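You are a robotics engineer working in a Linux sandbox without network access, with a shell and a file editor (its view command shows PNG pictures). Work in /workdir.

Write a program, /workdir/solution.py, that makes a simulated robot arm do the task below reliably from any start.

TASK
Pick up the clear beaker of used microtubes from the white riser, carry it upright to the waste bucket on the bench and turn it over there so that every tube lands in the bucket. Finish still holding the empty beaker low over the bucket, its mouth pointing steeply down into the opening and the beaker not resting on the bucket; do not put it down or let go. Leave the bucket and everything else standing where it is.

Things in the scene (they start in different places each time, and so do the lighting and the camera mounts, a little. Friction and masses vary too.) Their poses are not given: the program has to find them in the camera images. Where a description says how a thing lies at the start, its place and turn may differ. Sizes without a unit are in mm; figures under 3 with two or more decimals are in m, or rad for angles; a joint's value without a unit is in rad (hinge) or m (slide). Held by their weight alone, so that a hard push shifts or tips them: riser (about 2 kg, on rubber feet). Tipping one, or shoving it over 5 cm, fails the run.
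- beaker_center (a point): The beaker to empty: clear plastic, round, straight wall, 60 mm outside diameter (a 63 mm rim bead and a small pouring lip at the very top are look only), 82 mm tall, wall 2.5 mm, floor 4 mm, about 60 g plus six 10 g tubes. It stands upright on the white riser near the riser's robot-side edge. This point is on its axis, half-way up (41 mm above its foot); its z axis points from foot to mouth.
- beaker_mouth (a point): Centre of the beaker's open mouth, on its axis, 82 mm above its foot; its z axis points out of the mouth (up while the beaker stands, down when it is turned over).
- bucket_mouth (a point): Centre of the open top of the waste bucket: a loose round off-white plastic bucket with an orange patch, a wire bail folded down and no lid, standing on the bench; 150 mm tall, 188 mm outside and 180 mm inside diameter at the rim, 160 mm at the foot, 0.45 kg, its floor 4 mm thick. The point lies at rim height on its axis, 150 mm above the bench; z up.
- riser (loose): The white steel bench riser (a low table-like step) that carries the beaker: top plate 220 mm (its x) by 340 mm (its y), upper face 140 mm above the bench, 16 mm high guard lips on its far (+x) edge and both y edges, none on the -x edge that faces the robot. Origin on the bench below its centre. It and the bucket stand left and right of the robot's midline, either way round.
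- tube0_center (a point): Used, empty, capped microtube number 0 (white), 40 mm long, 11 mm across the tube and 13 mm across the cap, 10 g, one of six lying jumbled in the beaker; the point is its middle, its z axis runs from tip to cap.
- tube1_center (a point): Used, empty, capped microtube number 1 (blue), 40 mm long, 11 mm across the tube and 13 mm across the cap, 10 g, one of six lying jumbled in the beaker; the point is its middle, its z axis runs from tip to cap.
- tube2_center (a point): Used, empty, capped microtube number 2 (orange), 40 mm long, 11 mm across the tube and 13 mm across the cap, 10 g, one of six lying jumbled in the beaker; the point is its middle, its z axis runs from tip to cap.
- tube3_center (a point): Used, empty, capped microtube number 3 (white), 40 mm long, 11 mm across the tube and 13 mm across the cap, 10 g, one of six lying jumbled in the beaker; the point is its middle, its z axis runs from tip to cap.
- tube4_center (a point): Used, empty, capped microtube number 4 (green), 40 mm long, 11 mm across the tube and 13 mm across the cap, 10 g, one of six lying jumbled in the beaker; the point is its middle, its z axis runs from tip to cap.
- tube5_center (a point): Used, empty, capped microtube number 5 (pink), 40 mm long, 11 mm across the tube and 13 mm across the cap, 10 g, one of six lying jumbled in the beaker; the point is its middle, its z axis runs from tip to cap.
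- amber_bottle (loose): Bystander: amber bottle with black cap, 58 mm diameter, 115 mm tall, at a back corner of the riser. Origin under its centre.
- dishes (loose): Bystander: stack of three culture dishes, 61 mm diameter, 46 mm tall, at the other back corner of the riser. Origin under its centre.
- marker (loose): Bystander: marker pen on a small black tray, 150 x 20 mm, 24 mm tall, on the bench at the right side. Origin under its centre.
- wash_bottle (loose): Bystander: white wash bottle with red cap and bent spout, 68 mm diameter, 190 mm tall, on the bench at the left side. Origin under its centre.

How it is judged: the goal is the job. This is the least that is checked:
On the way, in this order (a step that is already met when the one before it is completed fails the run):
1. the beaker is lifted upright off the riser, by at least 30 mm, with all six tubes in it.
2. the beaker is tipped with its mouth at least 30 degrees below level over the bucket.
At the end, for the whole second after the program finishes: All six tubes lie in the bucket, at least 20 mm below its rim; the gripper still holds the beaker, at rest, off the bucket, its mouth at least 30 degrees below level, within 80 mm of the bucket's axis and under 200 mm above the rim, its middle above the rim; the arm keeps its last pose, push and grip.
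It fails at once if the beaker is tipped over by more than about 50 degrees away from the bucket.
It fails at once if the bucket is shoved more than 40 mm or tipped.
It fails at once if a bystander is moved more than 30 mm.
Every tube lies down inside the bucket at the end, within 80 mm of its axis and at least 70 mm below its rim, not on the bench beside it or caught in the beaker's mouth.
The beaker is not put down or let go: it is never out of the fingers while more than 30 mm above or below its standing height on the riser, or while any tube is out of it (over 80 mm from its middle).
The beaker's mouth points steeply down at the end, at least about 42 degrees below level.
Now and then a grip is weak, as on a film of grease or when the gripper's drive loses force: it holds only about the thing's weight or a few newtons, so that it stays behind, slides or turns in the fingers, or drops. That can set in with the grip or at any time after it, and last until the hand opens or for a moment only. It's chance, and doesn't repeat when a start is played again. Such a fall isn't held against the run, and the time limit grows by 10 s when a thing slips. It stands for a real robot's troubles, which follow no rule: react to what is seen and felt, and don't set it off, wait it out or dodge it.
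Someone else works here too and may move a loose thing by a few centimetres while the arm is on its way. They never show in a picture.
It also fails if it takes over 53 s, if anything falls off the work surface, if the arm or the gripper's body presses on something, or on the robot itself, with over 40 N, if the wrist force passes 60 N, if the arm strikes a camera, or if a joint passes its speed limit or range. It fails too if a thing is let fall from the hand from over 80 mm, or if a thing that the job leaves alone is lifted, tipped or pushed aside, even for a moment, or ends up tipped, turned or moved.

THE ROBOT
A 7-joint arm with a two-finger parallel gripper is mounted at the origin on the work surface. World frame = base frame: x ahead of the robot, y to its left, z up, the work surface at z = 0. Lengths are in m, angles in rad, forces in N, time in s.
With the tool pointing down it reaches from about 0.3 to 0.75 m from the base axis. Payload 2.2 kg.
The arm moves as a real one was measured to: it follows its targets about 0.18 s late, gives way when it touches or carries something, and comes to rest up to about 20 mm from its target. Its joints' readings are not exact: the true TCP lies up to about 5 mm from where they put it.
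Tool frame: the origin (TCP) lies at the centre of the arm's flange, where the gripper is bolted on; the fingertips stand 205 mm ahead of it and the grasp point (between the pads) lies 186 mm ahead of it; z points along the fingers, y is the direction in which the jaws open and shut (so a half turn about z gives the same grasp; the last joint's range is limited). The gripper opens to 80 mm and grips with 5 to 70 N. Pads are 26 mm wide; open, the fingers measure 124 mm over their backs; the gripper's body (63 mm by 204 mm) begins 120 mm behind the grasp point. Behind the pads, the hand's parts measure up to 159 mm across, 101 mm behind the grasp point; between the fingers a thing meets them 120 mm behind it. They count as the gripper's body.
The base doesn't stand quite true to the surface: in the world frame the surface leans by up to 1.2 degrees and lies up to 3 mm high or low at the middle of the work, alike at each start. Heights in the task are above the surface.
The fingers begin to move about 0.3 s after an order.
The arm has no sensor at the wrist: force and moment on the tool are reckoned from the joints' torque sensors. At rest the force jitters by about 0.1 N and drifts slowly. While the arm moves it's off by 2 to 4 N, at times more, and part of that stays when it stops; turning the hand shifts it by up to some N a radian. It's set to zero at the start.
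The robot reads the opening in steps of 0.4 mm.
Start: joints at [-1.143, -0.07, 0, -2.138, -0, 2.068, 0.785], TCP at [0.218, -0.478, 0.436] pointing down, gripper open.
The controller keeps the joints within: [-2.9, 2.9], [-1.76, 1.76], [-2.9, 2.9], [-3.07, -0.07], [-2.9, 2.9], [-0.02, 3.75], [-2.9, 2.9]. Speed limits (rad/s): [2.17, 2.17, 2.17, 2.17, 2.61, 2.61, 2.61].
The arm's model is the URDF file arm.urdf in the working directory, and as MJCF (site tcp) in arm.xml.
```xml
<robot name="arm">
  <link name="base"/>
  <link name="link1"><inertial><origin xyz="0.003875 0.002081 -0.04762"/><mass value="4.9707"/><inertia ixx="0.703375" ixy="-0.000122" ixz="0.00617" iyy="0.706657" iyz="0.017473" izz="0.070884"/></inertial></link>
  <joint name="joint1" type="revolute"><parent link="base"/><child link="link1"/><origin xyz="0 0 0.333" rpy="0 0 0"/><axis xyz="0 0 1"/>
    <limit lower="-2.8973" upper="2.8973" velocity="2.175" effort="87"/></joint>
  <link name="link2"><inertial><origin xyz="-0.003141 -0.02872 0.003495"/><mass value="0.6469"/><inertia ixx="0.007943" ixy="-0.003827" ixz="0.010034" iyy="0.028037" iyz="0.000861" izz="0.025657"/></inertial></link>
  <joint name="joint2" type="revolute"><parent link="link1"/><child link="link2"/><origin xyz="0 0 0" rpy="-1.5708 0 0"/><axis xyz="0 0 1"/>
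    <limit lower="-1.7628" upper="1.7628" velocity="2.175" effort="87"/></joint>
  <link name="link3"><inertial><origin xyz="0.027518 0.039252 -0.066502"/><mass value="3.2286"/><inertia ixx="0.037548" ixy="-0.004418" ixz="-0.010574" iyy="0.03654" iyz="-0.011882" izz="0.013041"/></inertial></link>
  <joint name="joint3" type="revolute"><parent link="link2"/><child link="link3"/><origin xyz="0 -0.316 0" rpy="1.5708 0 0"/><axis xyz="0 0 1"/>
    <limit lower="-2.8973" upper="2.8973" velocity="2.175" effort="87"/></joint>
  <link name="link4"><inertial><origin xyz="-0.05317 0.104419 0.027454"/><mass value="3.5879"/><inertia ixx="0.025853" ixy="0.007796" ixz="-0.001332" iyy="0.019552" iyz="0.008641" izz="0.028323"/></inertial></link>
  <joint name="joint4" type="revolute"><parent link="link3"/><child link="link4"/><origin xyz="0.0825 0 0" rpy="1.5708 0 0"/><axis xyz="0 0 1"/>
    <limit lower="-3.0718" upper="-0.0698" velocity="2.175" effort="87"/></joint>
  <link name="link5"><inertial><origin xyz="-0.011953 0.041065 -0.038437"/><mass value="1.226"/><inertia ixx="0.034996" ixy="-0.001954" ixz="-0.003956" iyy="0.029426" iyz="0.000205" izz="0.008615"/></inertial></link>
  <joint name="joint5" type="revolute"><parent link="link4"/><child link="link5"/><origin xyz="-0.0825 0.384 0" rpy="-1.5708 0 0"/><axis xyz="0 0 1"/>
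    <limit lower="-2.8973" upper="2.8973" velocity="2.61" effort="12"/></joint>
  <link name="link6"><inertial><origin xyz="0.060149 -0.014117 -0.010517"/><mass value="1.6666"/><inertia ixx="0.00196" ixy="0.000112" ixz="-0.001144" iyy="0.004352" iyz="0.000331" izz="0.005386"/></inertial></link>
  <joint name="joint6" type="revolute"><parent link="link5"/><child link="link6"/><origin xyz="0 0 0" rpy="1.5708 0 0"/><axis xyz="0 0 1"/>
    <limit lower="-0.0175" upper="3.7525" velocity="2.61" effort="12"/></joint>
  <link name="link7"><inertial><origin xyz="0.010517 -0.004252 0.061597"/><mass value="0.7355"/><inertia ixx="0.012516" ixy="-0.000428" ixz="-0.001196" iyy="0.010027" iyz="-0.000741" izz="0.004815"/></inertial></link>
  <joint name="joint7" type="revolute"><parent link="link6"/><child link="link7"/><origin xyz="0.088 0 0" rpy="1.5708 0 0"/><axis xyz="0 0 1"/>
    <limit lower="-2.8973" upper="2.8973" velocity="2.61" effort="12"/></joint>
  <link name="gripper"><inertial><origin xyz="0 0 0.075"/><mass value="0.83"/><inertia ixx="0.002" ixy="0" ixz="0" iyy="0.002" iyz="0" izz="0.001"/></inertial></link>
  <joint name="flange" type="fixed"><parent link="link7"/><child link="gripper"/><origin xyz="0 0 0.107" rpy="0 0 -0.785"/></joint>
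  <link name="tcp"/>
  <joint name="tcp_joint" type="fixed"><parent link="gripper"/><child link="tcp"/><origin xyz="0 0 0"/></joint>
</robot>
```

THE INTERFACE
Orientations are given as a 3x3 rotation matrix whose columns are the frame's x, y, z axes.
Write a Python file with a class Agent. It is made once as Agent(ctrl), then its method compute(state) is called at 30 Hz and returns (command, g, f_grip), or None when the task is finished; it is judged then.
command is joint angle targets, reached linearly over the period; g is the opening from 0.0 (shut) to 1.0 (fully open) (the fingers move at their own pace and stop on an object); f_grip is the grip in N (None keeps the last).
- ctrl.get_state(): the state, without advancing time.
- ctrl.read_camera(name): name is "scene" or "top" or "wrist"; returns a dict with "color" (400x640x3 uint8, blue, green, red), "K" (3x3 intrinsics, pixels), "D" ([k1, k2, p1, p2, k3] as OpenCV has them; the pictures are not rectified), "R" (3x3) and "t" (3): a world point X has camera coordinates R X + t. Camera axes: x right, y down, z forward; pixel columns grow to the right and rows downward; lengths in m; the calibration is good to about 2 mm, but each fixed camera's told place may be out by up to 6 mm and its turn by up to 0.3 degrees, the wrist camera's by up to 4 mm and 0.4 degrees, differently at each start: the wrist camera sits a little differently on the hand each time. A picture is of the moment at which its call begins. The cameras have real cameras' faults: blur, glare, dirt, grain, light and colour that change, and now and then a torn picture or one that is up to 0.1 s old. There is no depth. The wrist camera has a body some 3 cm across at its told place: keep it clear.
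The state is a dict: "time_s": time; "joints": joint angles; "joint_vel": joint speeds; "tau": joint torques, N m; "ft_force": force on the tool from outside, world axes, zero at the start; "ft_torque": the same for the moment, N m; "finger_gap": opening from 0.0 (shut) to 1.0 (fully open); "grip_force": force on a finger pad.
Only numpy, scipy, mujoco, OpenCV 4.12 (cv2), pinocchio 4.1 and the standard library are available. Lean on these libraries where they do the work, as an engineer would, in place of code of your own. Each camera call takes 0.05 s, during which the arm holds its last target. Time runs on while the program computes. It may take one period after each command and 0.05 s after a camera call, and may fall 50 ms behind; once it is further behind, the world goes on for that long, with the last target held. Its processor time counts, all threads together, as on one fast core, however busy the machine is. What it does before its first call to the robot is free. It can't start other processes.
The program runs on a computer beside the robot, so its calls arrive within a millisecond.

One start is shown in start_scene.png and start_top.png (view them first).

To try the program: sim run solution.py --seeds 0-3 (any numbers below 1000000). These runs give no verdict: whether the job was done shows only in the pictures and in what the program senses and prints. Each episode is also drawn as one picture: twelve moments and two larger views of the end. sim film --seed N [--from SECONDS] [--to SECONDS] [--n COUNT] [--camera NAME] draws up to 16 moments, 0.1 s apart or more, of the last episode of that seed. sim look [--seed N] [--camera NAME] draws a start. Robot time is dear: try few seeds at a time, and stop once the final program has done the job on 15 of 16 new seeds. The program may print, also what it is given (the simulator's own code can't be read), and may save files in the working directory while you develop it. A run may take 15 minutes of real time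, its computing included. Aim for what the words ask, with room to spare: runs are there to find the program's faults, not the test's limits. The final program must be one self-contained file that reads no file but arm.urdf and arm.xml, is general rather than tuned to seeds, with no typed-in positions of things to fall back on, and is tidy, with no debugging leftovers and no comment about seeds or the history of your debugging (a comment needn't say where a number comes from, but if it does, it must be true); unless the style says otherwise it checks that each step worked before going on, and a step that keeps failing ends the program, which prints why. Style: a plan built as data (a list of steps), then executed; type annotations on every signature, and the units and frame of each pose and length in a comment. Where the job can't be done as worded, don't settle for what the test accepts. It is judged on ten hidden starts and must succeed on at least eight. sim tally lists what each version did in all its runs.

View /workdir/start_scene.png

View /workdir/start_top.png

```bash
cd /workdir; ls -la; cat arm.xml; sim --help; nproc; python -V
```

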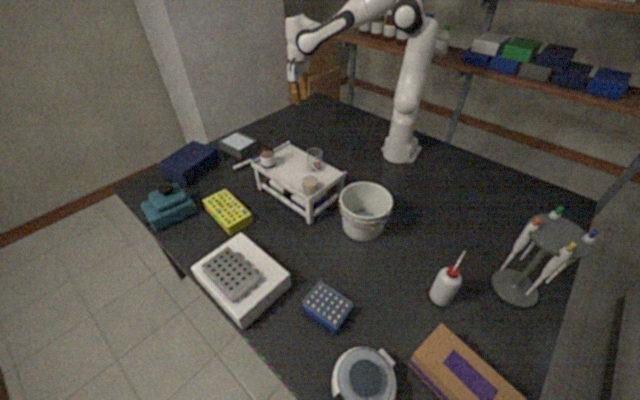

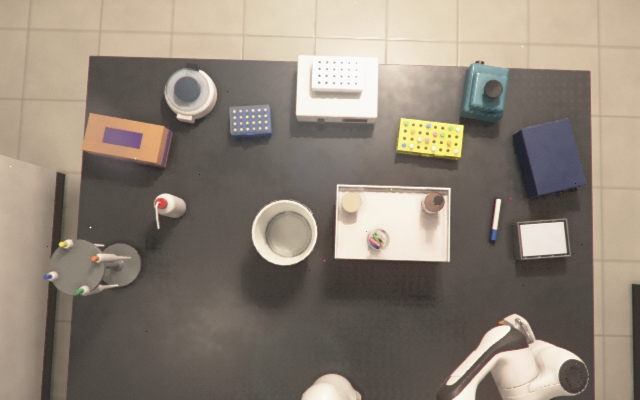

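```text
total 744
drwxr-xr-x  3 agent agent   4096 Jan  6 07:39 .
drwxr-xr-x 23 root  root    4096 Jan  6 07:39 ..
-rw-r--r--  1 agent agent   3563 Jan  1  1970 arm.urdf
-rw-r--r--  1 agent agent   2535 Jan  1  1970 arm.xml
drwxr-xr-x  2 agent agent   4096 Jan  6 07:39 pics
-rw-r--r--  1 agent agent 433068 Jan  1  1970 start_scene.png
-rw-r--r--  1 agent agent 306363 Jan  1  1970 start_top.png
<mujoco model="arm">
  <compiler angle="radian" eulerseq="XYZ"/>
  <worldbody>
    <body name="link1" pos="0 0 0.333" euler="0 0 0">
      <joint name="joint1" axis="0 0 1" range="-2.8973 2.8973" armature="0.0347"/>
      <inertial pos="0.003875 0.002081 -0.04762" mass="4.9707" fullinertia="0.703375 0.706657 0.070884 -0.000122 0.00617 0.017473"/>
      <body name="link2" pos="0 0 0" euler="-1.5708 0 0">
        <joint name="joint2" axis="0 0 1" range="-1.7628 1.7628" armature="0.0878"/>
        <inertial pos="-0.003141 -0.02872 0.003495" mass="0.6469" fullinertia="0.007943 0.028037 0.025657 -0.003827 0.010034 0.000861"/>
        <body name="link3" pos="0 -0.316 0" euler="1.5708 0 0">
          <joint name="joint3" axis="0 0 1" range="-2.8973 2.8973" armature="0.0958"/>
          <inertial pos="0.027518 0.039252 -0.066502" mass="3.2286" fullinertia="0.037548 0.03654 0.013041 -0.004418 -0.010574 -0.011882"/>
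          <body name="link4" pos="0.0825 0 0" euler="1.5708 0 0">
            <joint name="joint4" axis="0 0 1" range="-3.0718 -0.0698" armature="0.032"/>
            <inertial pos="-0.05317 0.104419 0.027454" mass="3.5879" fullinertia="0.025853 0.019552 0.028323 0.007796 -0.001332 0.008641"/>
            <body name="link5" pos="-0.0825 0.384 0" euler="-1.5708 0 0">
              <joint name="joint5" axis="0 0 1" range="-2.8973 2.8973" armature="0.0621"/>
              <inertial pos="-0.011953 0.041065 -0.038437" mass="1.226" fullinertia="0.034996 0.029426 0.008615 -0.001954 -0.003956 0.000205"/>
              <body name="link6" pos="0 0 0" euler="1.5708 0 0">
                <joint name="joint6" axis="0 0 1" range="-0.0175 3.7525" armature="0.0664"/>
                <inertial pos="0.060149 -0.014117 -0.010517" mass="1.6666" fullinertia="0.00196 0.004352 0.005386 0.000112 -0.001144 0.000331"/>
                <body name="link7" pos="0.088 0 0" euler="1.5708 0 0">
                  <joint name="joint7" axis="0 0 1" range="-2.8973 2.8973" armature="0.021"/>
                  <inertial pos="0.010517 -0.004252 0.061597" mass="0.7355" fullinertia="0.012516 0.010027 0.004815 -0.000428 -0.001196 -0.000741"/>
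                  <body name="gripper" pos="0 0 0.107" euler="0 0 -0.785">
                    <inertial pos="0 0 0.075" mass="0.83" diaginertia="0.002 0.002 0.001"/>
                    <site name="tcp" pos="0 0 0"/>
                  </body>
                </body>
              </body>
            </body>
          </body>
        </body>
      </body>
    </body>
  </worldbody>
</mujoco>usage: sim [-h] {run,look,film,tally} ...

positional arguments:
  {run,look,film,tally}

options:
  -h, --help            show this help message and exit
4
Python 3.13.15
```

```bash
cd /workdir; for c in run look film tally; do sim $c --help; done; ls pics; sim look --seed 1 --camera wrist; sim look --seed 1; sim tally
```

```text
usage: sim run [-h] [--seeds SEEDS] [--film] program

positional arguments:
  program

options:
  -h, --help     show this help message and exit
  --seeds SEEDS
  --film
usage: sim look [-h] [--seed SEED] [--camera CAMERA]

options:
  -h, --help       show this help message and exit
  --seed SEED
  --camera CAMERA
usage: sim film [-h] [--seed SEED] [--from START] [--to STOP] [--n N]
                [--camera CAMERA]

options:
  -h, --help       show this help message and exit
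  --seed SEED
  --from START
  --to STOP
  --n N
  --camera CAMERA
usage: sim tally [-h] [program]

positional arguments:
  program

options:
  -h, --help  show this help message and exit
picture: /workdir/pics/look_1.png
picture: /workdir/pics/look_2.png
no runs yet
```

View /workdir/pics/look_1.png

View /workdir/pics/look_2.png

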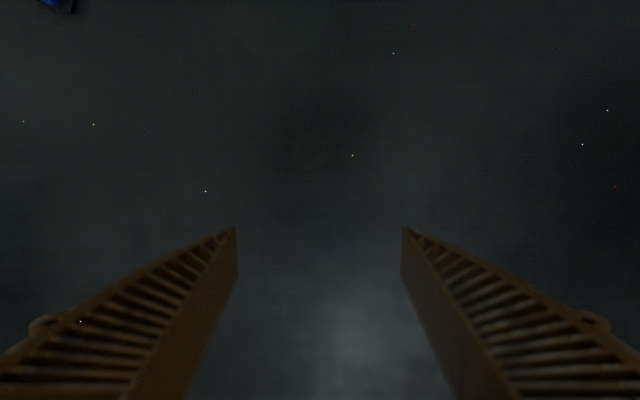

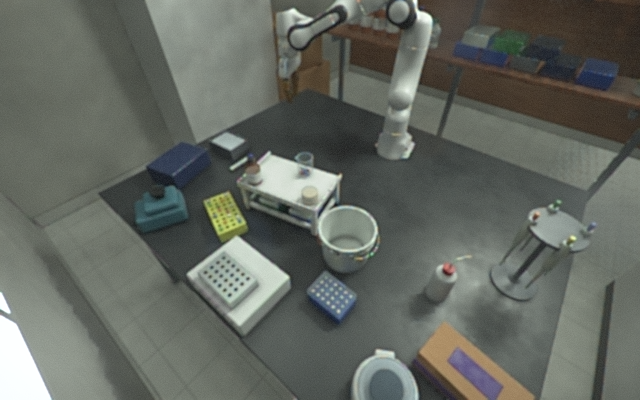

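```bash
cd /workdir; mkdir -p dev data; cat > dev/cap.py <<'E'
import numpy as np, pickle, time, os
class Agent:
    def __init__(s, ctrl):
        s.c=ctrl
    def compute(s, st):
        d={'st':st}
        for n in ('top','scene','wrist'):
            d[n]=[s.c.read_camera(n) for _ in range(3 if n!='wrist' else 1)]
        k=len([f for f in os.listdir('data') if f.startswith('cap')])
        pickle.dump(d,open(f'data/cap{k}_{int(time.time()*1000)%100000}.pkl','wb'))
        np.set_printoptions(precision=4,suppress=True)
        if k==0:
          print(st)
          for n in ('top','scene','wrist'):
            c=d[n][0]; print(n,c['K'],c['D'],c['R'],-c['R'].T@c['t'])
        return None
E
time sim run dev/cap.py --seeds 0-7; ls data; sim tally
```

```text
seed 0: ran (1.65 s)
  peaks (forces smoothed over 0.04 s; joint_speed as a share of its limit): {'wrist_N': 0.06, 'joint_speed': 0.0}
seed 1: ran (1.65 s)
  peaks (forces smoothed over 0.04 s; joint_speed as a share of its limit): {'wrist_N': 0.06, 'joint_speed': 0.0}
  printed:
    {'time_s': 0.0, 'joints': array([-1.143 , -0.0695,  0.    , -2.1409,  0.    ,  2.068 ,  0.785 ]), 'joint_vel': array([-0.0013,  0.0004,  0.0018,  0.0015,  0.001 ,  0.0015,  0.0006]), 'tau': array([  0.2303, -28.0959,   0.2235,  23.1366,   0.5903,   2.5247,
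             0.0627]), 'ft_force': array([0., 0., 0.]), 'ft_torque': array([ 0.0028, -0.0063,  0.0019]), 'grip_force': 0.0, 'finger_gap': 1.0022111801242235}
    top [[502.8889   0.     334.5   ]
     [  0.     502.8889 212.0556]
     [  0.       0.       1.    ]] [-0.0103  0.      0.      0.      0.    ] [[-0.0201 -0.9998  0.0049]
     [-0.9963  0.0196 -0.0837]
     [ 0.0836 -0.0066 -0.9965]] [0.4569 0.0387 1.6499]
    scene [[293.4667   0.     327.0333]
     [  0.     293.4667 193.5667]
     [  0.       0.       1.    ]] [0. 0. 0. 0. 0.] [[-0.6286  0.7777  0.0036]
     [ 0.533   0.4342 -0.7262]
     [-0.5664 -0.4546 -0.6874]] [1.1994 0.5381 0.8901]
    wrist [[406.2944   0.     318.4111]
     [  0.     406.2944 196.2556]
     [  0.       0.       1.    ]] [0. 0. 0. 0. 0.] [[-0.9097 -0.4153 -0.0014]
     [-0.4025  0.8808  0.2494]
     [-0.1023  0.2274 -0.9684]] [ 0.2505 -0.5426  0.4148]
seed 2: ran (1.65 s)
  peaks (forces smoothed over 0.04 s; joint_speed as a share of its limit): {'wrist_N': 0.06, 'joint_speed': 0.0}
seed 3: ran (1.65 s)
  peaks (forces smoothed over 0.04 s; joint_speed as a share of its limit): {'wrist_N': 0.06, 'joint_speed': 0.0}
seed 4: ran (1.65 s)
  peaks (forces smoothed over 0.04 s; joint_speed as a share of its limit): {'wrist_N': 0.06, 'joint_speed': 0.0}
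seed 5: ran (1.65 s)
  peaks (forces smoothed over 0.04 s; joint_speed as a share of its limit): {'wrist_N': 0.06, 'joint_speed': 0.0}
seed 6: ran (1.65 s)
  peaks (forces smoothed over 0.04 s; joint_speed as a share of its limit): {'wrist_N': 0.06, 'joint_speed': 0.0}
seed 7: ran (1.65 s)
  peaks (forces smoothed over 0.04 s; joint_speed as a share of its limit): {'wrist_N': 0.06, 'joint_speed': 0.0}
8 run
cap0_57888.pkl
cap1_58430.pkl
cap2_58821.pkl
cap3_58873.pkl
cap4_64155.pkl
cap5_64825.pkl
cap6_65367.pkl
cap7_65564.pkl
version 1, dev/cap.py: 8 runs, on seeds 0-7; peak wrist force 0 N, highest fall 0 mm, largest shift of a thing to be left alone 0 mm
The program as it stands hasn't run.

real	0m13.831s
user	0m0.014s
sys	0m0.016s
```

```bash
cd /workdir; cat > dev/v.py <<'E'
import pickle,glob,cv2,numpy as np
np.set_printoptions(precision=4,suppress=True)
T=[];S=[]
for f in sorted(glob.glob('data/cap*')):
    d=pickle.load(open(f,'rb'))
    for n in ('top','scene','wrist'):
        c=d[n][0]; print(f,n,c['K'][0,0],c['D'][0],-c['R'].T@c['t'],c['R'][2])
    T.append(cv2.resize(d['top'][0]['color'][140:320,200:500],None,fx=2.6,fy=2.6,interpolation=cv2.INTER_CUBIC))
    S.append(cv2.resize(d['scene'][0]['color'][120:300,180:480],None,fx=2.6,fy=2.6,interpolation=cv2.INTER_CUBIC))
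for n,L in (('T',T),('S',S)):
    cv2.imwrite(f'pics/{n}.png',np.vstack([np.hstack(L[i:i+2]) for i in range(0,8,2)]))
E
python dev/v.py
```

View /workdir/pics/T.png

View /workdir/pics/S.png

```text
data/cap0_57888.pkl top 502.8888888888889 -0.0103 [0.4569 0.0387 1.6499] [ 0.0836 -0.0066 -0.9965]
data/cap0_57888.pkl scene 293.4666666666667 0.0 [1.1994 0.5381 0.8901] [-0.5664 -0.4546 -0.6874]
data/cap0_57888.pkl wrist 406.2944444444445 0.0 [ 0.2505 -0.5426  0.4148] [-0.1023  0.2274 -0.9684]
data/cap1_58430.pkl top 502.8888888888889 -0.0103 [0.4683 0.0557 1.655 ] [ 0.0812 -0.0272 -0.9963]
data/cap1_58430.pkl scene 293.4666666666667 0.0 [1.216  0.5659 0.9139] [-0.5484 -0.4821 -0.6833]
data/cap1_58430.pkl wrist 406.2944444444445 0.0 [ 0.2505 -0.5426  0.4148] [-0.1023  0.2274 -0.9684]
data/cap2_58821.pkl top 502.8888888888889 -0.0103 [0.4742 0.0279 1.6288] [ 0.0764 -0.0101 -0.997 ]
data/cap2_58821.pkl scene 293.4666666666667 0.0 [1.1968 0.5598 0.9283] [-0.5489 -0.467  -0.6933]
data/cap2_58821.pkl wrist 406.2944444444445 0.0 [ 0.2505 -0.5426  0.4148] [-0.1023  0.2274 -0.9684]
data/cap3_58873.pkl top 502.8888888888889 -0.0103 [0.4814 0.0389 1.656 ] [ 0.0571 -0.0013 -0.9984]
data/cap3_58873.pkl scene 293.4666666666667 0.0 [1.2153 0.5504 0.9153] [-0.5515 -0.4717 -0.688 ]
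data/cap3_58873.pkl wrist 406.2944444444445 0.0 [ 0.2505 -0.5426  0.4148] [-0.1023  0.2274 -0.9684]
data/cap4_64155.pkl top 502.8888888888889 -0.0103 [0.4579 0.0256 1.6534] [ 0.0862  0.0039 -0.9963]
data/cap4_64155.pkl scene 293.4666666666667 0.0 [1.2128 0.5755 0.9148] [-0.5706 -0.4685 -0.6746]
data/cap4_64155.pkl wrist 406.2944444444445 0.0 [ 0.2505 -0.5426  0.4148] [-0.1023  0.2274 -0.9684]
data/cap5_64825.pkl top 502.8888888888889 -0.0103 [0.4668 0.0504 1.6408] [ 0.0727 -0.0226 -0.9971]
data/cap5_64825.pkl scene 293.4666666666667 0.0 [1.2031 0.5475 0.9143] [-0.5477 -0.4781 -0.6867]
data/cap5_64825.pkl wrist 406.2944444444445 0.0 [ 0.2505 -0.5426  0.4148] [-0.1023  0.2274 -0.9684]
data/cap6_65367.pkl top 502.8888888888889 -0.0103 [0.4939 0.0245 1.6433] [ 0.0642 -0.0106 -0.9979]
data/cap6_65367.pkl scene 293.4666666666667 0.0 [1.1984 0.554  0.9209] [-0.5518 -0.4619 -0.6944]
data/cap6_65367.pkl wrist 406.2944444444445 0.0 [ 0.2505 -0.5426  0.4148] [-0.1023  0.2274 -0.9684]
data/cap7_65564.pkl top 502.8888888888889 -0.0103 [0.4536 0.0291 1.634 ] [ 0.0868  0.0044 -0.9962]
data/cap7_65564.pkl scene 293.4666666666667 0.0 [1.1908 0.5423 0.8895] [-0.5527 -0.4803 -0.6811]
data/cap7_65564.pkl wrist 406.2944444444445 0.0 [ 0.2505 -0.5426  0.4148] [-0.1023  0.2274 -0.9684]
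```

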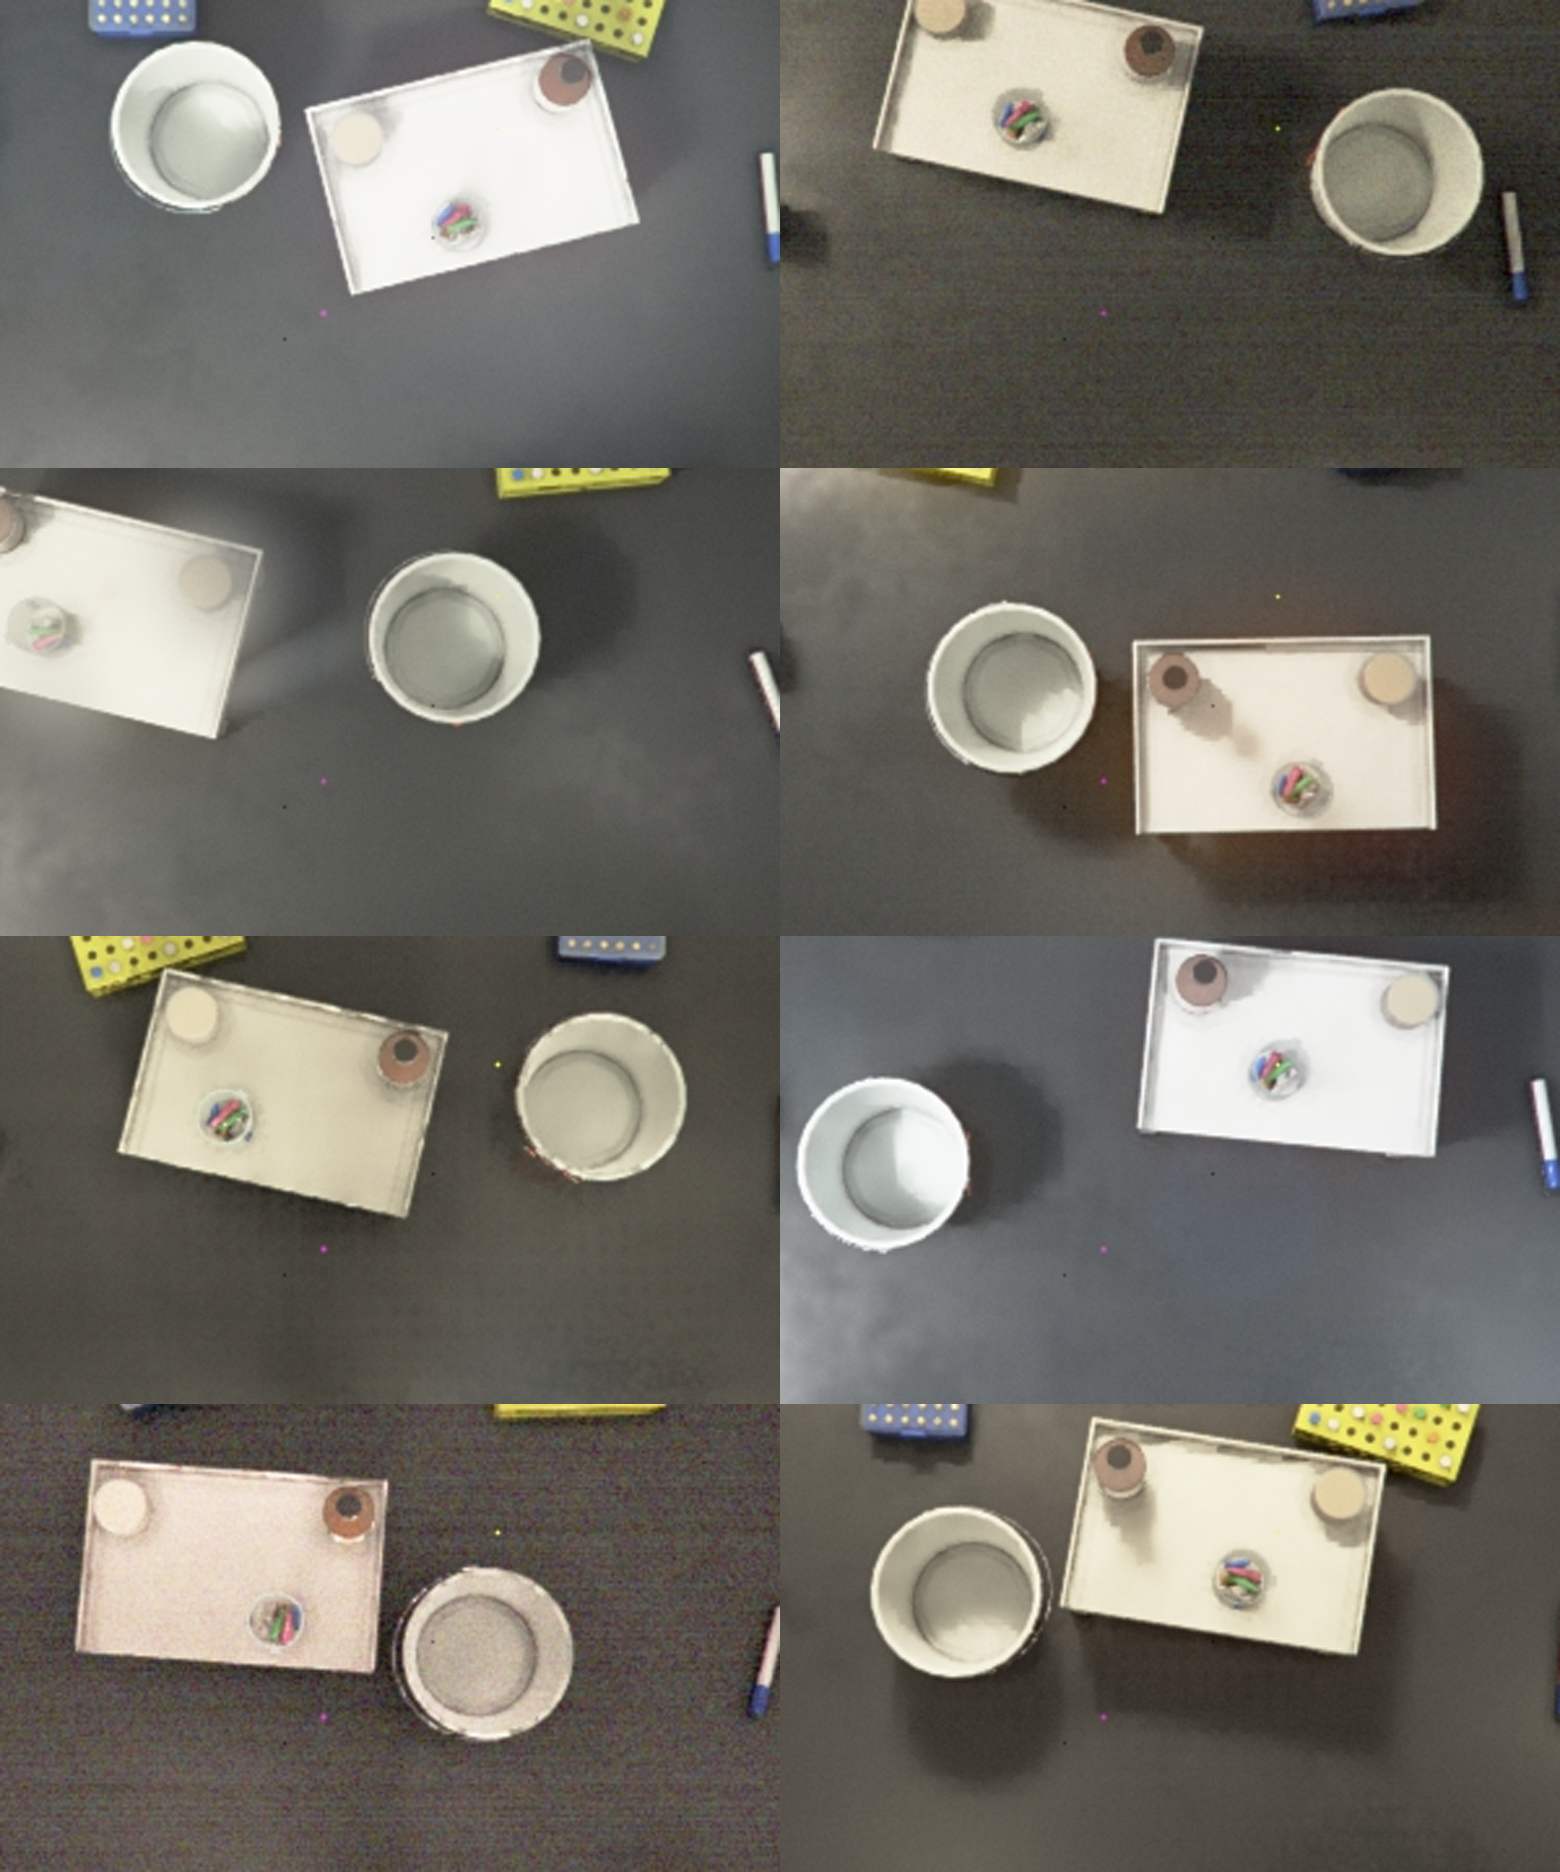

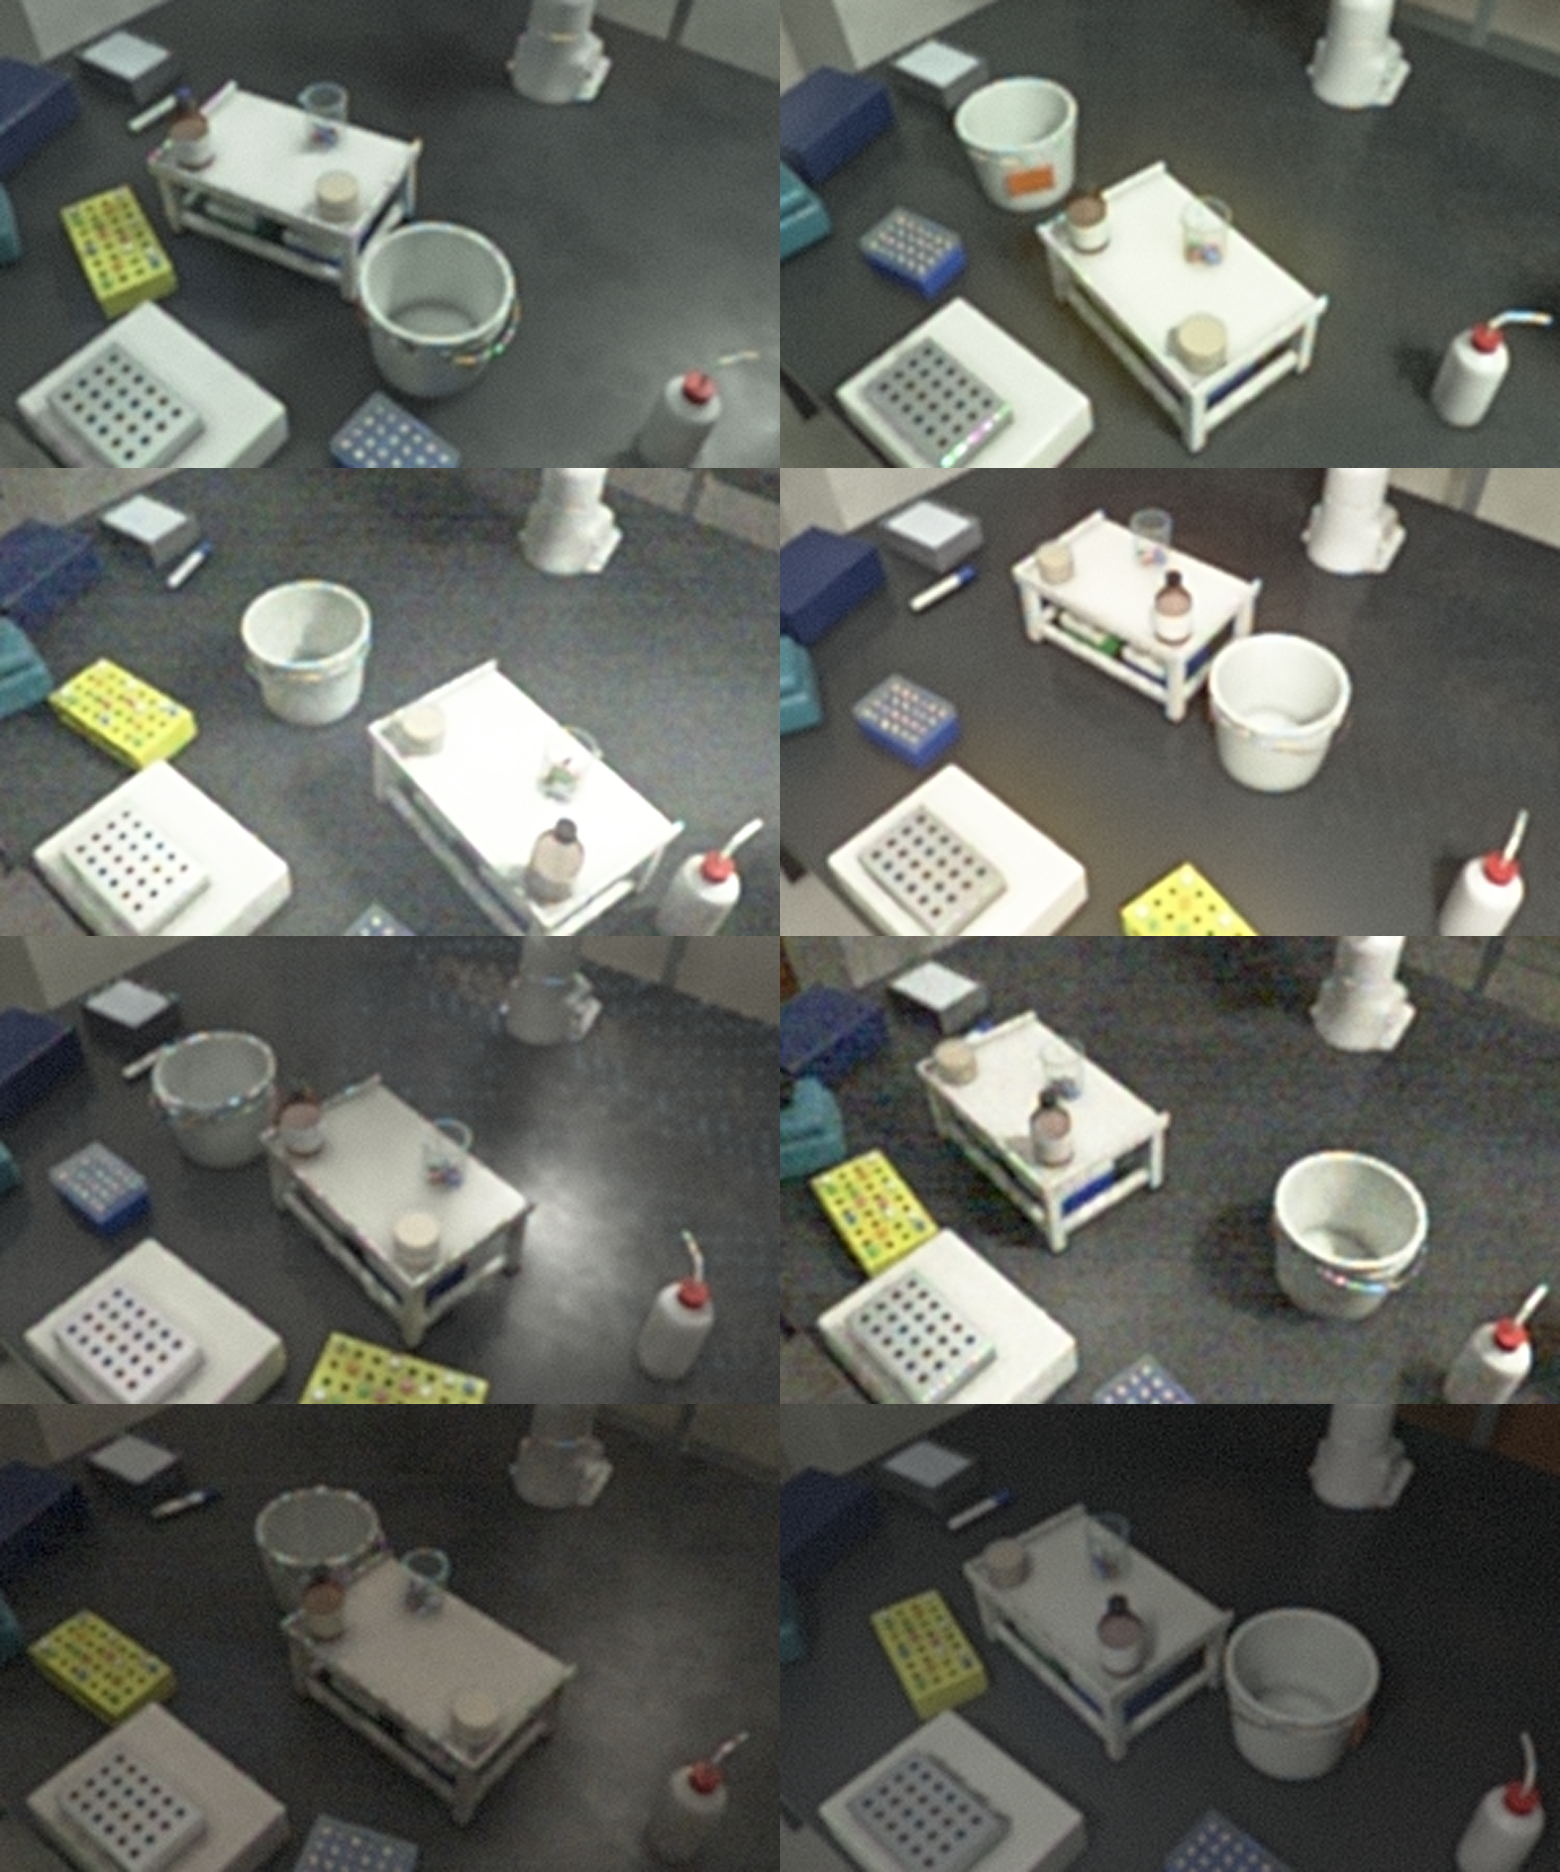

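```bash
cd /workdir; cat > dev/p1.py <<'E'
import pickle,glob,cv2,numpy as np,time
np.set_printoptions(precision=3,suppress=True)
def project(c,P):
    X=P@c['R'].T+c['t']; x=X[...,:2]/X[...,2:]
    r2=(x*x).sum(-1,keepdims=True); x=x*(1+c['D'][0]*r2)
    return x*c['K'][[0,1],[0,1]]+c['K'][:2,2]
def plan_view(c,img,xs,ys,z):
    X,Y=np.meshgrid(xs,ys,indexing='ij')
    uv=project(c,np.dstack([X,Y,np.full_like(X,z)])).astype(np.float32)
    return cv2.remap(img,uv[...,0],uv[...,1],cv2.INTER_LINEAR,borderMode=cv2.BORDER_REPLICATE)
out=[]
for f in sorted(glob.glob('data/cap*')):
    d=pickle.load(open(f,'rb')); c=d['top'][0]
    img=np.median([k['color'] for k in d['top']],0).astype(np.uint8)
    xs=np.arange(.95,.15,-.0025); ys=np.arange(.9,-.7,-.0025)
    v=plan_view(c,img,xs,ys,.15)
    for x in np.arange(.2,.95,.1): 
        r=int((.95-x)/.0025); cv2.line(v,(0,r),(640,r),(0,255,0),1) ;cv2.putText(v,'%.1f'%x,(0,r),0,.4,(0,255,255))
    for y in np.arange(-.6,.9,.2): 
        r=int((.9-y)/.0025); cv2.line(v,(r,0),(r,400),(0,255,0),1);cv2.putText(v,'%.1f'%y,(r,310),0,.4,(0,255,255))
    out.append(v)
cv2.imwrite('pics/T.png',np.vstack([np.hstack(out[i:i+2]) for i in range(0,8,2)]))
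E
python dev/p1.py
```

View /workdir/pics/T.png

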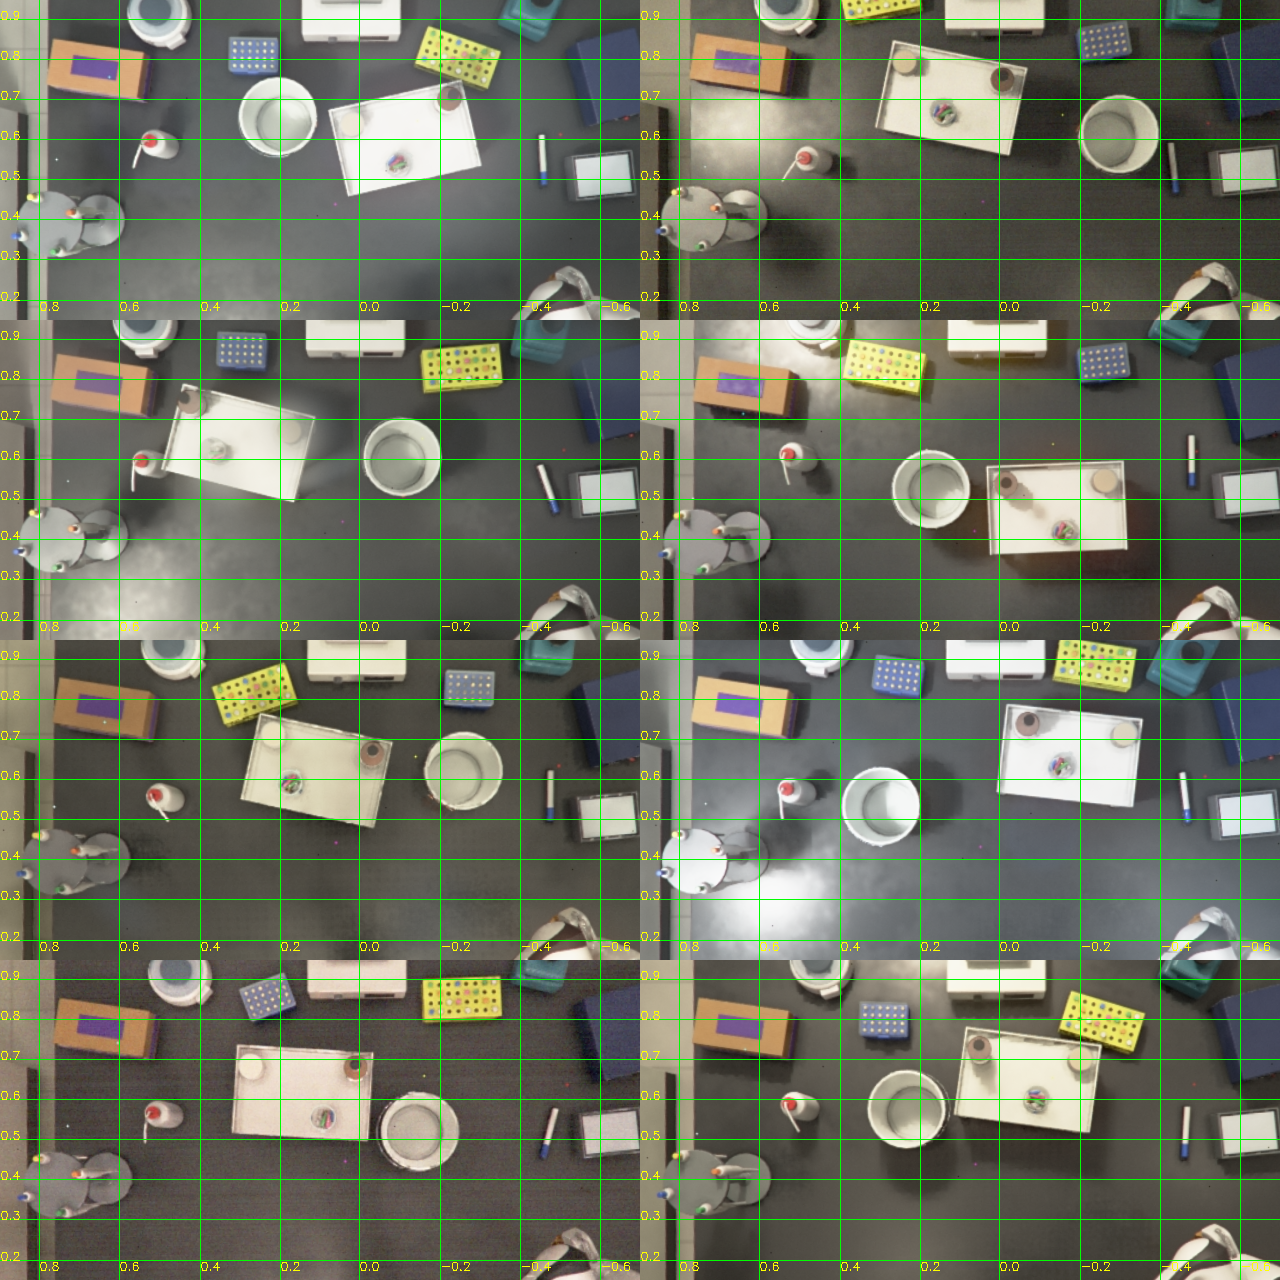

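```bash
cd /workdir; cat > dev/k1.py <<'E'
import mujoco,numpy as np,time
from scipy.spatial.transform import Rotation as Rot
np.set_printoptions(precision=2,suppress=True,linewidth=150)
m=mujoco.MjModel.from_xml_path('arm.xml'); d=mujoco.MjData(m)
lo,hi=m.jnt_range.T
def fk(q):
    d.qpos[:]=q; mujoco.mj_kinematics(m,d); R=d.site_xmat[0].reshape(3,3).copy()
    return d.site_xpos[0]+.186*R[:,2],R
def ik(p,R,q,n=150):
    q=q.copy();J=np.zeros((6,7))
    for i in range(n):
        pp,RR=fk(q); mujoco.mj_comPos(m,d); mujoco.mj_jac(m,d,J[:3],J[3:],pp,m.site_bodyid[0])
        e=np.r_[p-pp,Rot.from_matrix(R@RR.T).as_rotvec()]
        Ji=J.T@np.linalg.inv(J@J.T+1e-4*np.eye(6))
        g=np.exp(-(q-lo)/.25)-np.exp(-(hi-q)/.25); g[2]-=.03*q[2]
        dq=Ji@e+(np.eye(7)-Ji@J)@g*(.5 if i<n-10 else 0)
        dq*=min(1,.25/np.abs(dq).max()); q=np.clip(q+dq,lo,hi)
    return q,np.abs(e).max()
def Rt(az,ph):
    z=np.array([np.cos(az)*np.cos(ph),np.sin(az)*np.cos(ph),-np.sin(ph)]); y=np.array([np.sin(az),-np.cos(az),0]); return np.c_[np.cross(y,z),y,z]
q0=np.array([0,-.07,0,-2.138,0,2.068,.785])
print(fk(q0))
for r,z,ph in ((.42,.18,20),(.42,.18,30),(.5,.18,20),(.6,.18,20),(.7,.18,20),(.52,.24,0),(.6,.24,0),(.7,.24,0)):
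  print(r,z,ph)
  for az in (0,15,30,45,60,75,90):
    a=np.radians(az); s=q0.copy(); s[0]=-.5*a; s[4]=a; s[6]-=a
    q,e=ik(np.array([r,0,z]),Rt(a,np.radians(ph)),s)
    fk(q)
    print('  ',az,q,'%.3f'%e,'margin %.2f'%np.minimum(q-lo,hi-q).min(),'elbow',d.xpos[4],'wrist',d.xpos[5])
E
python dev/k1.py
```

```text
(array([0.53, 0.  , 0.25]), array([[ 1.,  0., -0.],
       [ 0., -1.,  0.],
       [-0., -0., -1.]]))
0.42 0.18 20
   0 [-0.    0.12  0.   -3.07 -0.    3.75  0.78] 0.657 margin 0.00 elbow [ 0.12 -0.    0.64] wrist [ 0.18 -0.    0.25]
   15 [ 1.09 -1.27 -1.88 -3.07 -0.09  3.75 -0.72] 0.102 margin 0.00 elbow [-0.07 -0.31  0.4 ] wrist [ 0.18 -0.05  0.26]
   30 [ 0.33 -0.54 -0.83 -3.02  1.88  2.49 -2.02] 0.000 margin 0.05 elbow [-0.09 -0.09  0.63] wrist [ 0.19 -0.1   0.36]
   45 [-0.5  -0.21 -0.1  -2.89  1.57  1.98 -1.86] 0.000 margin 0.18 elbow [ 0.01 -0.01  0.66] wrist [ 0.21 -0.15  0.35]
   60 [-0.61 -0.04 -0.04 -2.69  1.3   1.82 -1.85] 0.000 margin 0.38 elbow [ 0.06 -0.04  0.65] wrist [ 0.26 -0.19  0.35]
   75 [-0.62  0.12 -0.01 -2.48  1.08  1.69 -1.85] 0.000 margin 0.59 elbow [ 0.1  -0.07  0.64] wrist [ 0.31 -0.23  0.35]
   90 [-0.63  0.26  0.05 -2.26  0.89  1.56 -1.84] 0.000 margin 0.81 elbow [ 0.13 -0.09  0.62] wrist [ 0.38 -0.25  0.35]
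0.42 0.18 30
   0 [ 0.   -0.08 -0.   -3.07  0.    3.75  0.78] 0.283 margin 0.00 elbow [ 0.06 -0.    0.65] wrist [0.2  0.   0.29]
   15 [ 1.   -0.81 -1.46 -3.07 -0.01  3.75 -0.2 ] 0.063 margin 0.00 elbow [-0.05 -0.23  0.56] wrist [ 0.19 -0.05  0.31]
   30 [ 0.5  -0.68 -0.81 -2.98  1.84  2.85 -1.86] 0.000 margin 0.09 elbow [-0.11 -0.13  0.61] wrist [ 0.21 -0.07  0.39]
   45 [-0.47 -0.35 -0.01 -2.9   1.5   2.17 -1.66] 0.000 margin 0.17 elbow [-0.03  0.01  0.66] wrist [ 0.22 -0.12  0.39]
   60 [-0.58 -0.17  0.03 -2.72  1.24  1.98 -1.7 ] 0.000 margin 0.35 elbow [ 0.02 -0.01  0.66] wrist [ 0.26 -0.16  0.39]
   75 [-0.57 -0.01  0.01 -2.53  1.03  1.83 -1.74] 0.000 margin 0.55 elbow [ 0.07 -0.04  0.65] wrist [ 0.31 -0.2   0.39]
   90 [-0.57  0.13  0.04 -2.32  0.85  1.69 -1.77] 0.000 margin 0.75 elbow [ 0.11 -0.06  0.64] wrist [ 0.37 -0.22  0.39]
0.5 0.18 20
   0 [-0.    0.16  0.   -3.07  0.    3.75  0.78] 0.704 margin 0.00 elbow [ 0.13 -0.    0.63] wrist [0.18 0.   0.24]
   15 [ 1.38 -1.21 -1.82 -3.07 -0.04  3.75 -0.56] 0.326 margin 0.00 elbow [ 0.02 -0.31  0.43] wrist [0.19 0.   0.27]
   30 [-0.12 -0.16 -0.21 -2.82  2.07  2.23 -1.93] 0.000 margin 0.25 elbow [ 0.03 -0.02  0.66] wrist [ 0.27 -0.09  0.36]
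   45 [-0.41 -0.03 -0.05 -2.68  1.69  2.03 -1.83] 0.000 margin 0.39 elbow [ 0.06 -0.03  0.65] wrist [ 0.29 -0.15  0.35]
   60 [-0.51  0.11 -0.01 -2.49  1.39  1.87 -1.79] 0.000 margin 0.58 elbow [ 0.1  -0.06  0.64] wrist [ 0.33 -0.19  0.35]
   75 [-0.56  0.27  0.02 -2.27  1.15  1.71 -1.76] 0.000 margin 0.81 elbow [ 0.14 -0.08  0.62] wrist [ 0.39 -0.23  0.35]
   90 [-0.57  0.42  0.07 -2.02  0.95  1.55 -1.75] 0.000 margin 1.05 elbow [ 0.17 -0.11  0.59] wrist [ 0.45 -0.25  0.35]
0.6 0.18 20
   0 [-0.    0.29  0.   -2.88  0.    3.75  0.78] 0.640 margin 0.00 elbow [ 0.17 -0.    0.61] wrist [0.24 0.   0.23]
   15 [ 0.03  0.02 -0.14 -2.58  2.6   2.41 -2.07] 0.000 margin 0.29 elbow [ 0.09 -0.01  0.65] wrist [ 0.36 -0.04  0.36]
   30 [-0.21  0.08 -0.03 -2.52  2.13  2.27 -1.88] 0.000 margin 0.55 elbow [ 0.1  -0.02  0.64] wrist [ 0.36 -0.09  0.35]
   45 [-0.36  0.18  0.01 -2.4   1.75  2.1  -1.76] 0.000 margin 0.68 elbow [ 0.13 -0.05  0.63] wrist [ 0.39 -0.14  0.35]
   60 [-0.45  0.31  0.03 -2.2   1.44  1.92 -1.69] 0.000 margin 0.87 elbow [ 0.16 -0.07  0.61] wrist [ 0.43 -0.19  0.35]
   75 [-0.49  0.47  0.05 -1.96  1.19  1.73 -1.64] 0.000 margin 1.12 elbow [ 0.19 -0.1   0.58] wrist [ 0.48 -0.23  0.34]
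   90 [-0.5   0.65  0.07 -1.66  0.99  1.53 -1.6 ] 0.000 margin 1.12 elbow [ 0.23 -0.12  0.54] wrist [ 0.54 -0.25  0.34]
0.7 0.18 20
   0 [-0.    0.49  0.   -2.49  0.    3.75  0.78] 0.444 margin 0.00 elbow [ 0.22 -0.    0.57] wrist [0.37 0.   0.21]
   15 [ 0.18  0.26 -0.26 -2.25  2.58  2.47 -1.95] 0.000 margin 0.31 elbow [0.16 0.01 0.62] wrist [ 0.45 -0.03  0.36]
   30 [-0.22  0.3   0.04 -2.2   2.12  2.36 -1.79] 0.000 margin 0.78 elbow [ 0.17 -0.03  0.61] wrist [ 0.46 -0.08  0.35]
   45 [-0.33  0.39  0.06 -2.08  1.73  2.17 -1.65] 0.000 margin 0.99 elbow [ 0.19 -0.06  0.59] wrist [ 0.48 -0.14  0.34]
   60 [-0.4   0.53  0.05 -1.87  1.43  1.96 -1.56] 0.000 margin 1.20 elbow [ 0.21 -0.08  0.56] wrist [ 0.52 -0.19  0.34]
   75 [-0.43  0.71  0.06 -1.57  1.2   1.73 -1.48] 0.000 margin 1.06 elbow [ 0.25 -0.11  0.52] wrist [ 0.57 -0.23  0.33]
   90 [-0.43  0.95  0.07 -1.14  1.02  1.46 -1.4 ] 0.000 margin 0.81 elbow [ 0.28 -0.12  0.45] wrist [ 0.63 -0.26  0.33]
0.52 0.24 0
   0 [-0.    0.2   0.   -3.07 -0.    3.75  0.78] 1.087 margin 0.00 elbow [ 0.14 -0.    0.63] wrist [ 0.18 -0.    0.24]
   15 [ 1.24 -1.76 -2.01 -3.02 -0.32  3.75 -0.98] 0.266 margin 0.00 elbow [-0.03 -0.31  0.24] wrist [0.2  0.01 0.26]
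   30 [-0.27 -0.05 -0.18 -2.82  2.13  1.78 -2.05] 0.000 margin 0.25 elbow [ 0.06 -0.03  0.65] wrist [ 0.25 -0.12  0.32]
   45 [-0.5   0.09 -0.06 -2.63  1.78  1.65 -1.95] 0.000 margin 0.44 elbow [ 0.1  -0.06  0.64] wrist [ 0.29 -0.18  0.32]
   60 [-0.59  0.25 -0.01 -2.4   1.5   1.53 -1.87] 0.000 margin 0.67 elbow [ 0.13 -0.09  0.62] wrist [ 0.34 -0.23  0.32]
   75 [-0.64  0.41  0.04 -2.15  1.28  1.4  -1.8 ] 0.000 margin 0.92 elbow [ 0.16 -0.12  0.59] wrist [ 0.4  -0.27  0.31]
   90 [-0.65  0.58  0.1  -1.86  1.09  1.26 -1.72] 0.000 margin 1.18 elbow [ 0.2  -0.14  0.55] wrist [ 0.47 -0.29  0.31]
0.6 0.24 0
   0 [-0.    0.21  0.   -3.07 -0.    3.75  0.78] 1.104 margin 0.00 elbow [ 0.15 -0.    0.62] wrist [ 0.17 -0.    0.23]
   15 [-0.12  0.03 -0.07 -2.71  2.66  1.93 -2.17] 0.000 margin 0.24 elbow [ 0.09 -0.02  0.65] wrist [ 0.31 -0.06  0.33]
   30 [-0.33  0.11 -0.02 -2.6   2.22  1.84 -2.02] 0.000 margin 0.47 elbow [ 0.11 -0.04  0.64] wrist [ 0.33 -0.12  0.32]
   45 [-0.46  0.24  0.   -2.42  1.86  1.72 -1.9 ] 0.000 margin 0.65 elbow [ 0.14 -0.07  0.62] wrist [ 0.37 -0.18  0.32]
   60 [-0.54  0.39  0.03 -2.18  1.58  1.59 -1.79] 0.000 margin 0.89 elbow [ 0.17 -0.1   0.59] wrist [ 0.41 -0.23  0.31]
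   75 [-0.58  0.56  0.07 -1.9   1.35  1.44 -1.69] 0.000 margin 1.17 elbow [ 0.2  -0.13  0.56] wrist [ 0.47 -0.27  0.31]
   90 [-0.58  0.76  0.1  -1.57  1.17  1.26 -1.59] 0.000 margin 1.00 elbow [ 0.24 -0.14  0.51] wrist [ 0.54 -0.29  0.3 ]
0.7 0.24 0
   0 [-0.    0.4   0.   -2.77 -0.    3.75  0.78] 0.989 margin 0.00 elbow [ 0.2  -0.    0.59] wrist [0.27 0.   0.2 ]
   15 [-0.44  0.25  0.3  -2.38  2.67  2.07 -2.2 ] 0.000 margin 0.23 elbow [ 0.15 -0.04  0.62] wrist [ 0.41 -0.06  0.33]
   30 [-0.39  0.32  0.13 -2.28  2.26  1.97 -1.97] 0.000 margin 0.64 elbow [ 0.17 -0.06  0.61] wrist [ 0.43 -0.12  0.32]
   45 [-0.44  0.43  0.08 -2.11  1.91  1.83 -1.81] 0.000 margin 0.96 elbow [ 0.19 -0.08  0.59] wrist [ 0.46 -0.17  0.32]
   60 [-0.48  0.59  0.07 -1.86  1.62  1.67 -1.67] 0.000 margin 1.17 elbow [ 0.22 -0.11  0.55] wrist [ 0.5  -0.23  0.31]
   75 [-0.5   0.79  0.08 -1.52  1.4   1.47 -1.53] 0.000 margin 0.97 elbow [ 0.25 -0.13  0.5 ] wrist [ 0.56 -0.27  0.3 ]
   90 [-0.49  1.08  0.1  -1.02  1.27  1.23 -1.35] 0.000 margin 0.68 elbow [ 0.28 -0.14  0.41] wrist [ 0.63 -0.29  0.29]
```

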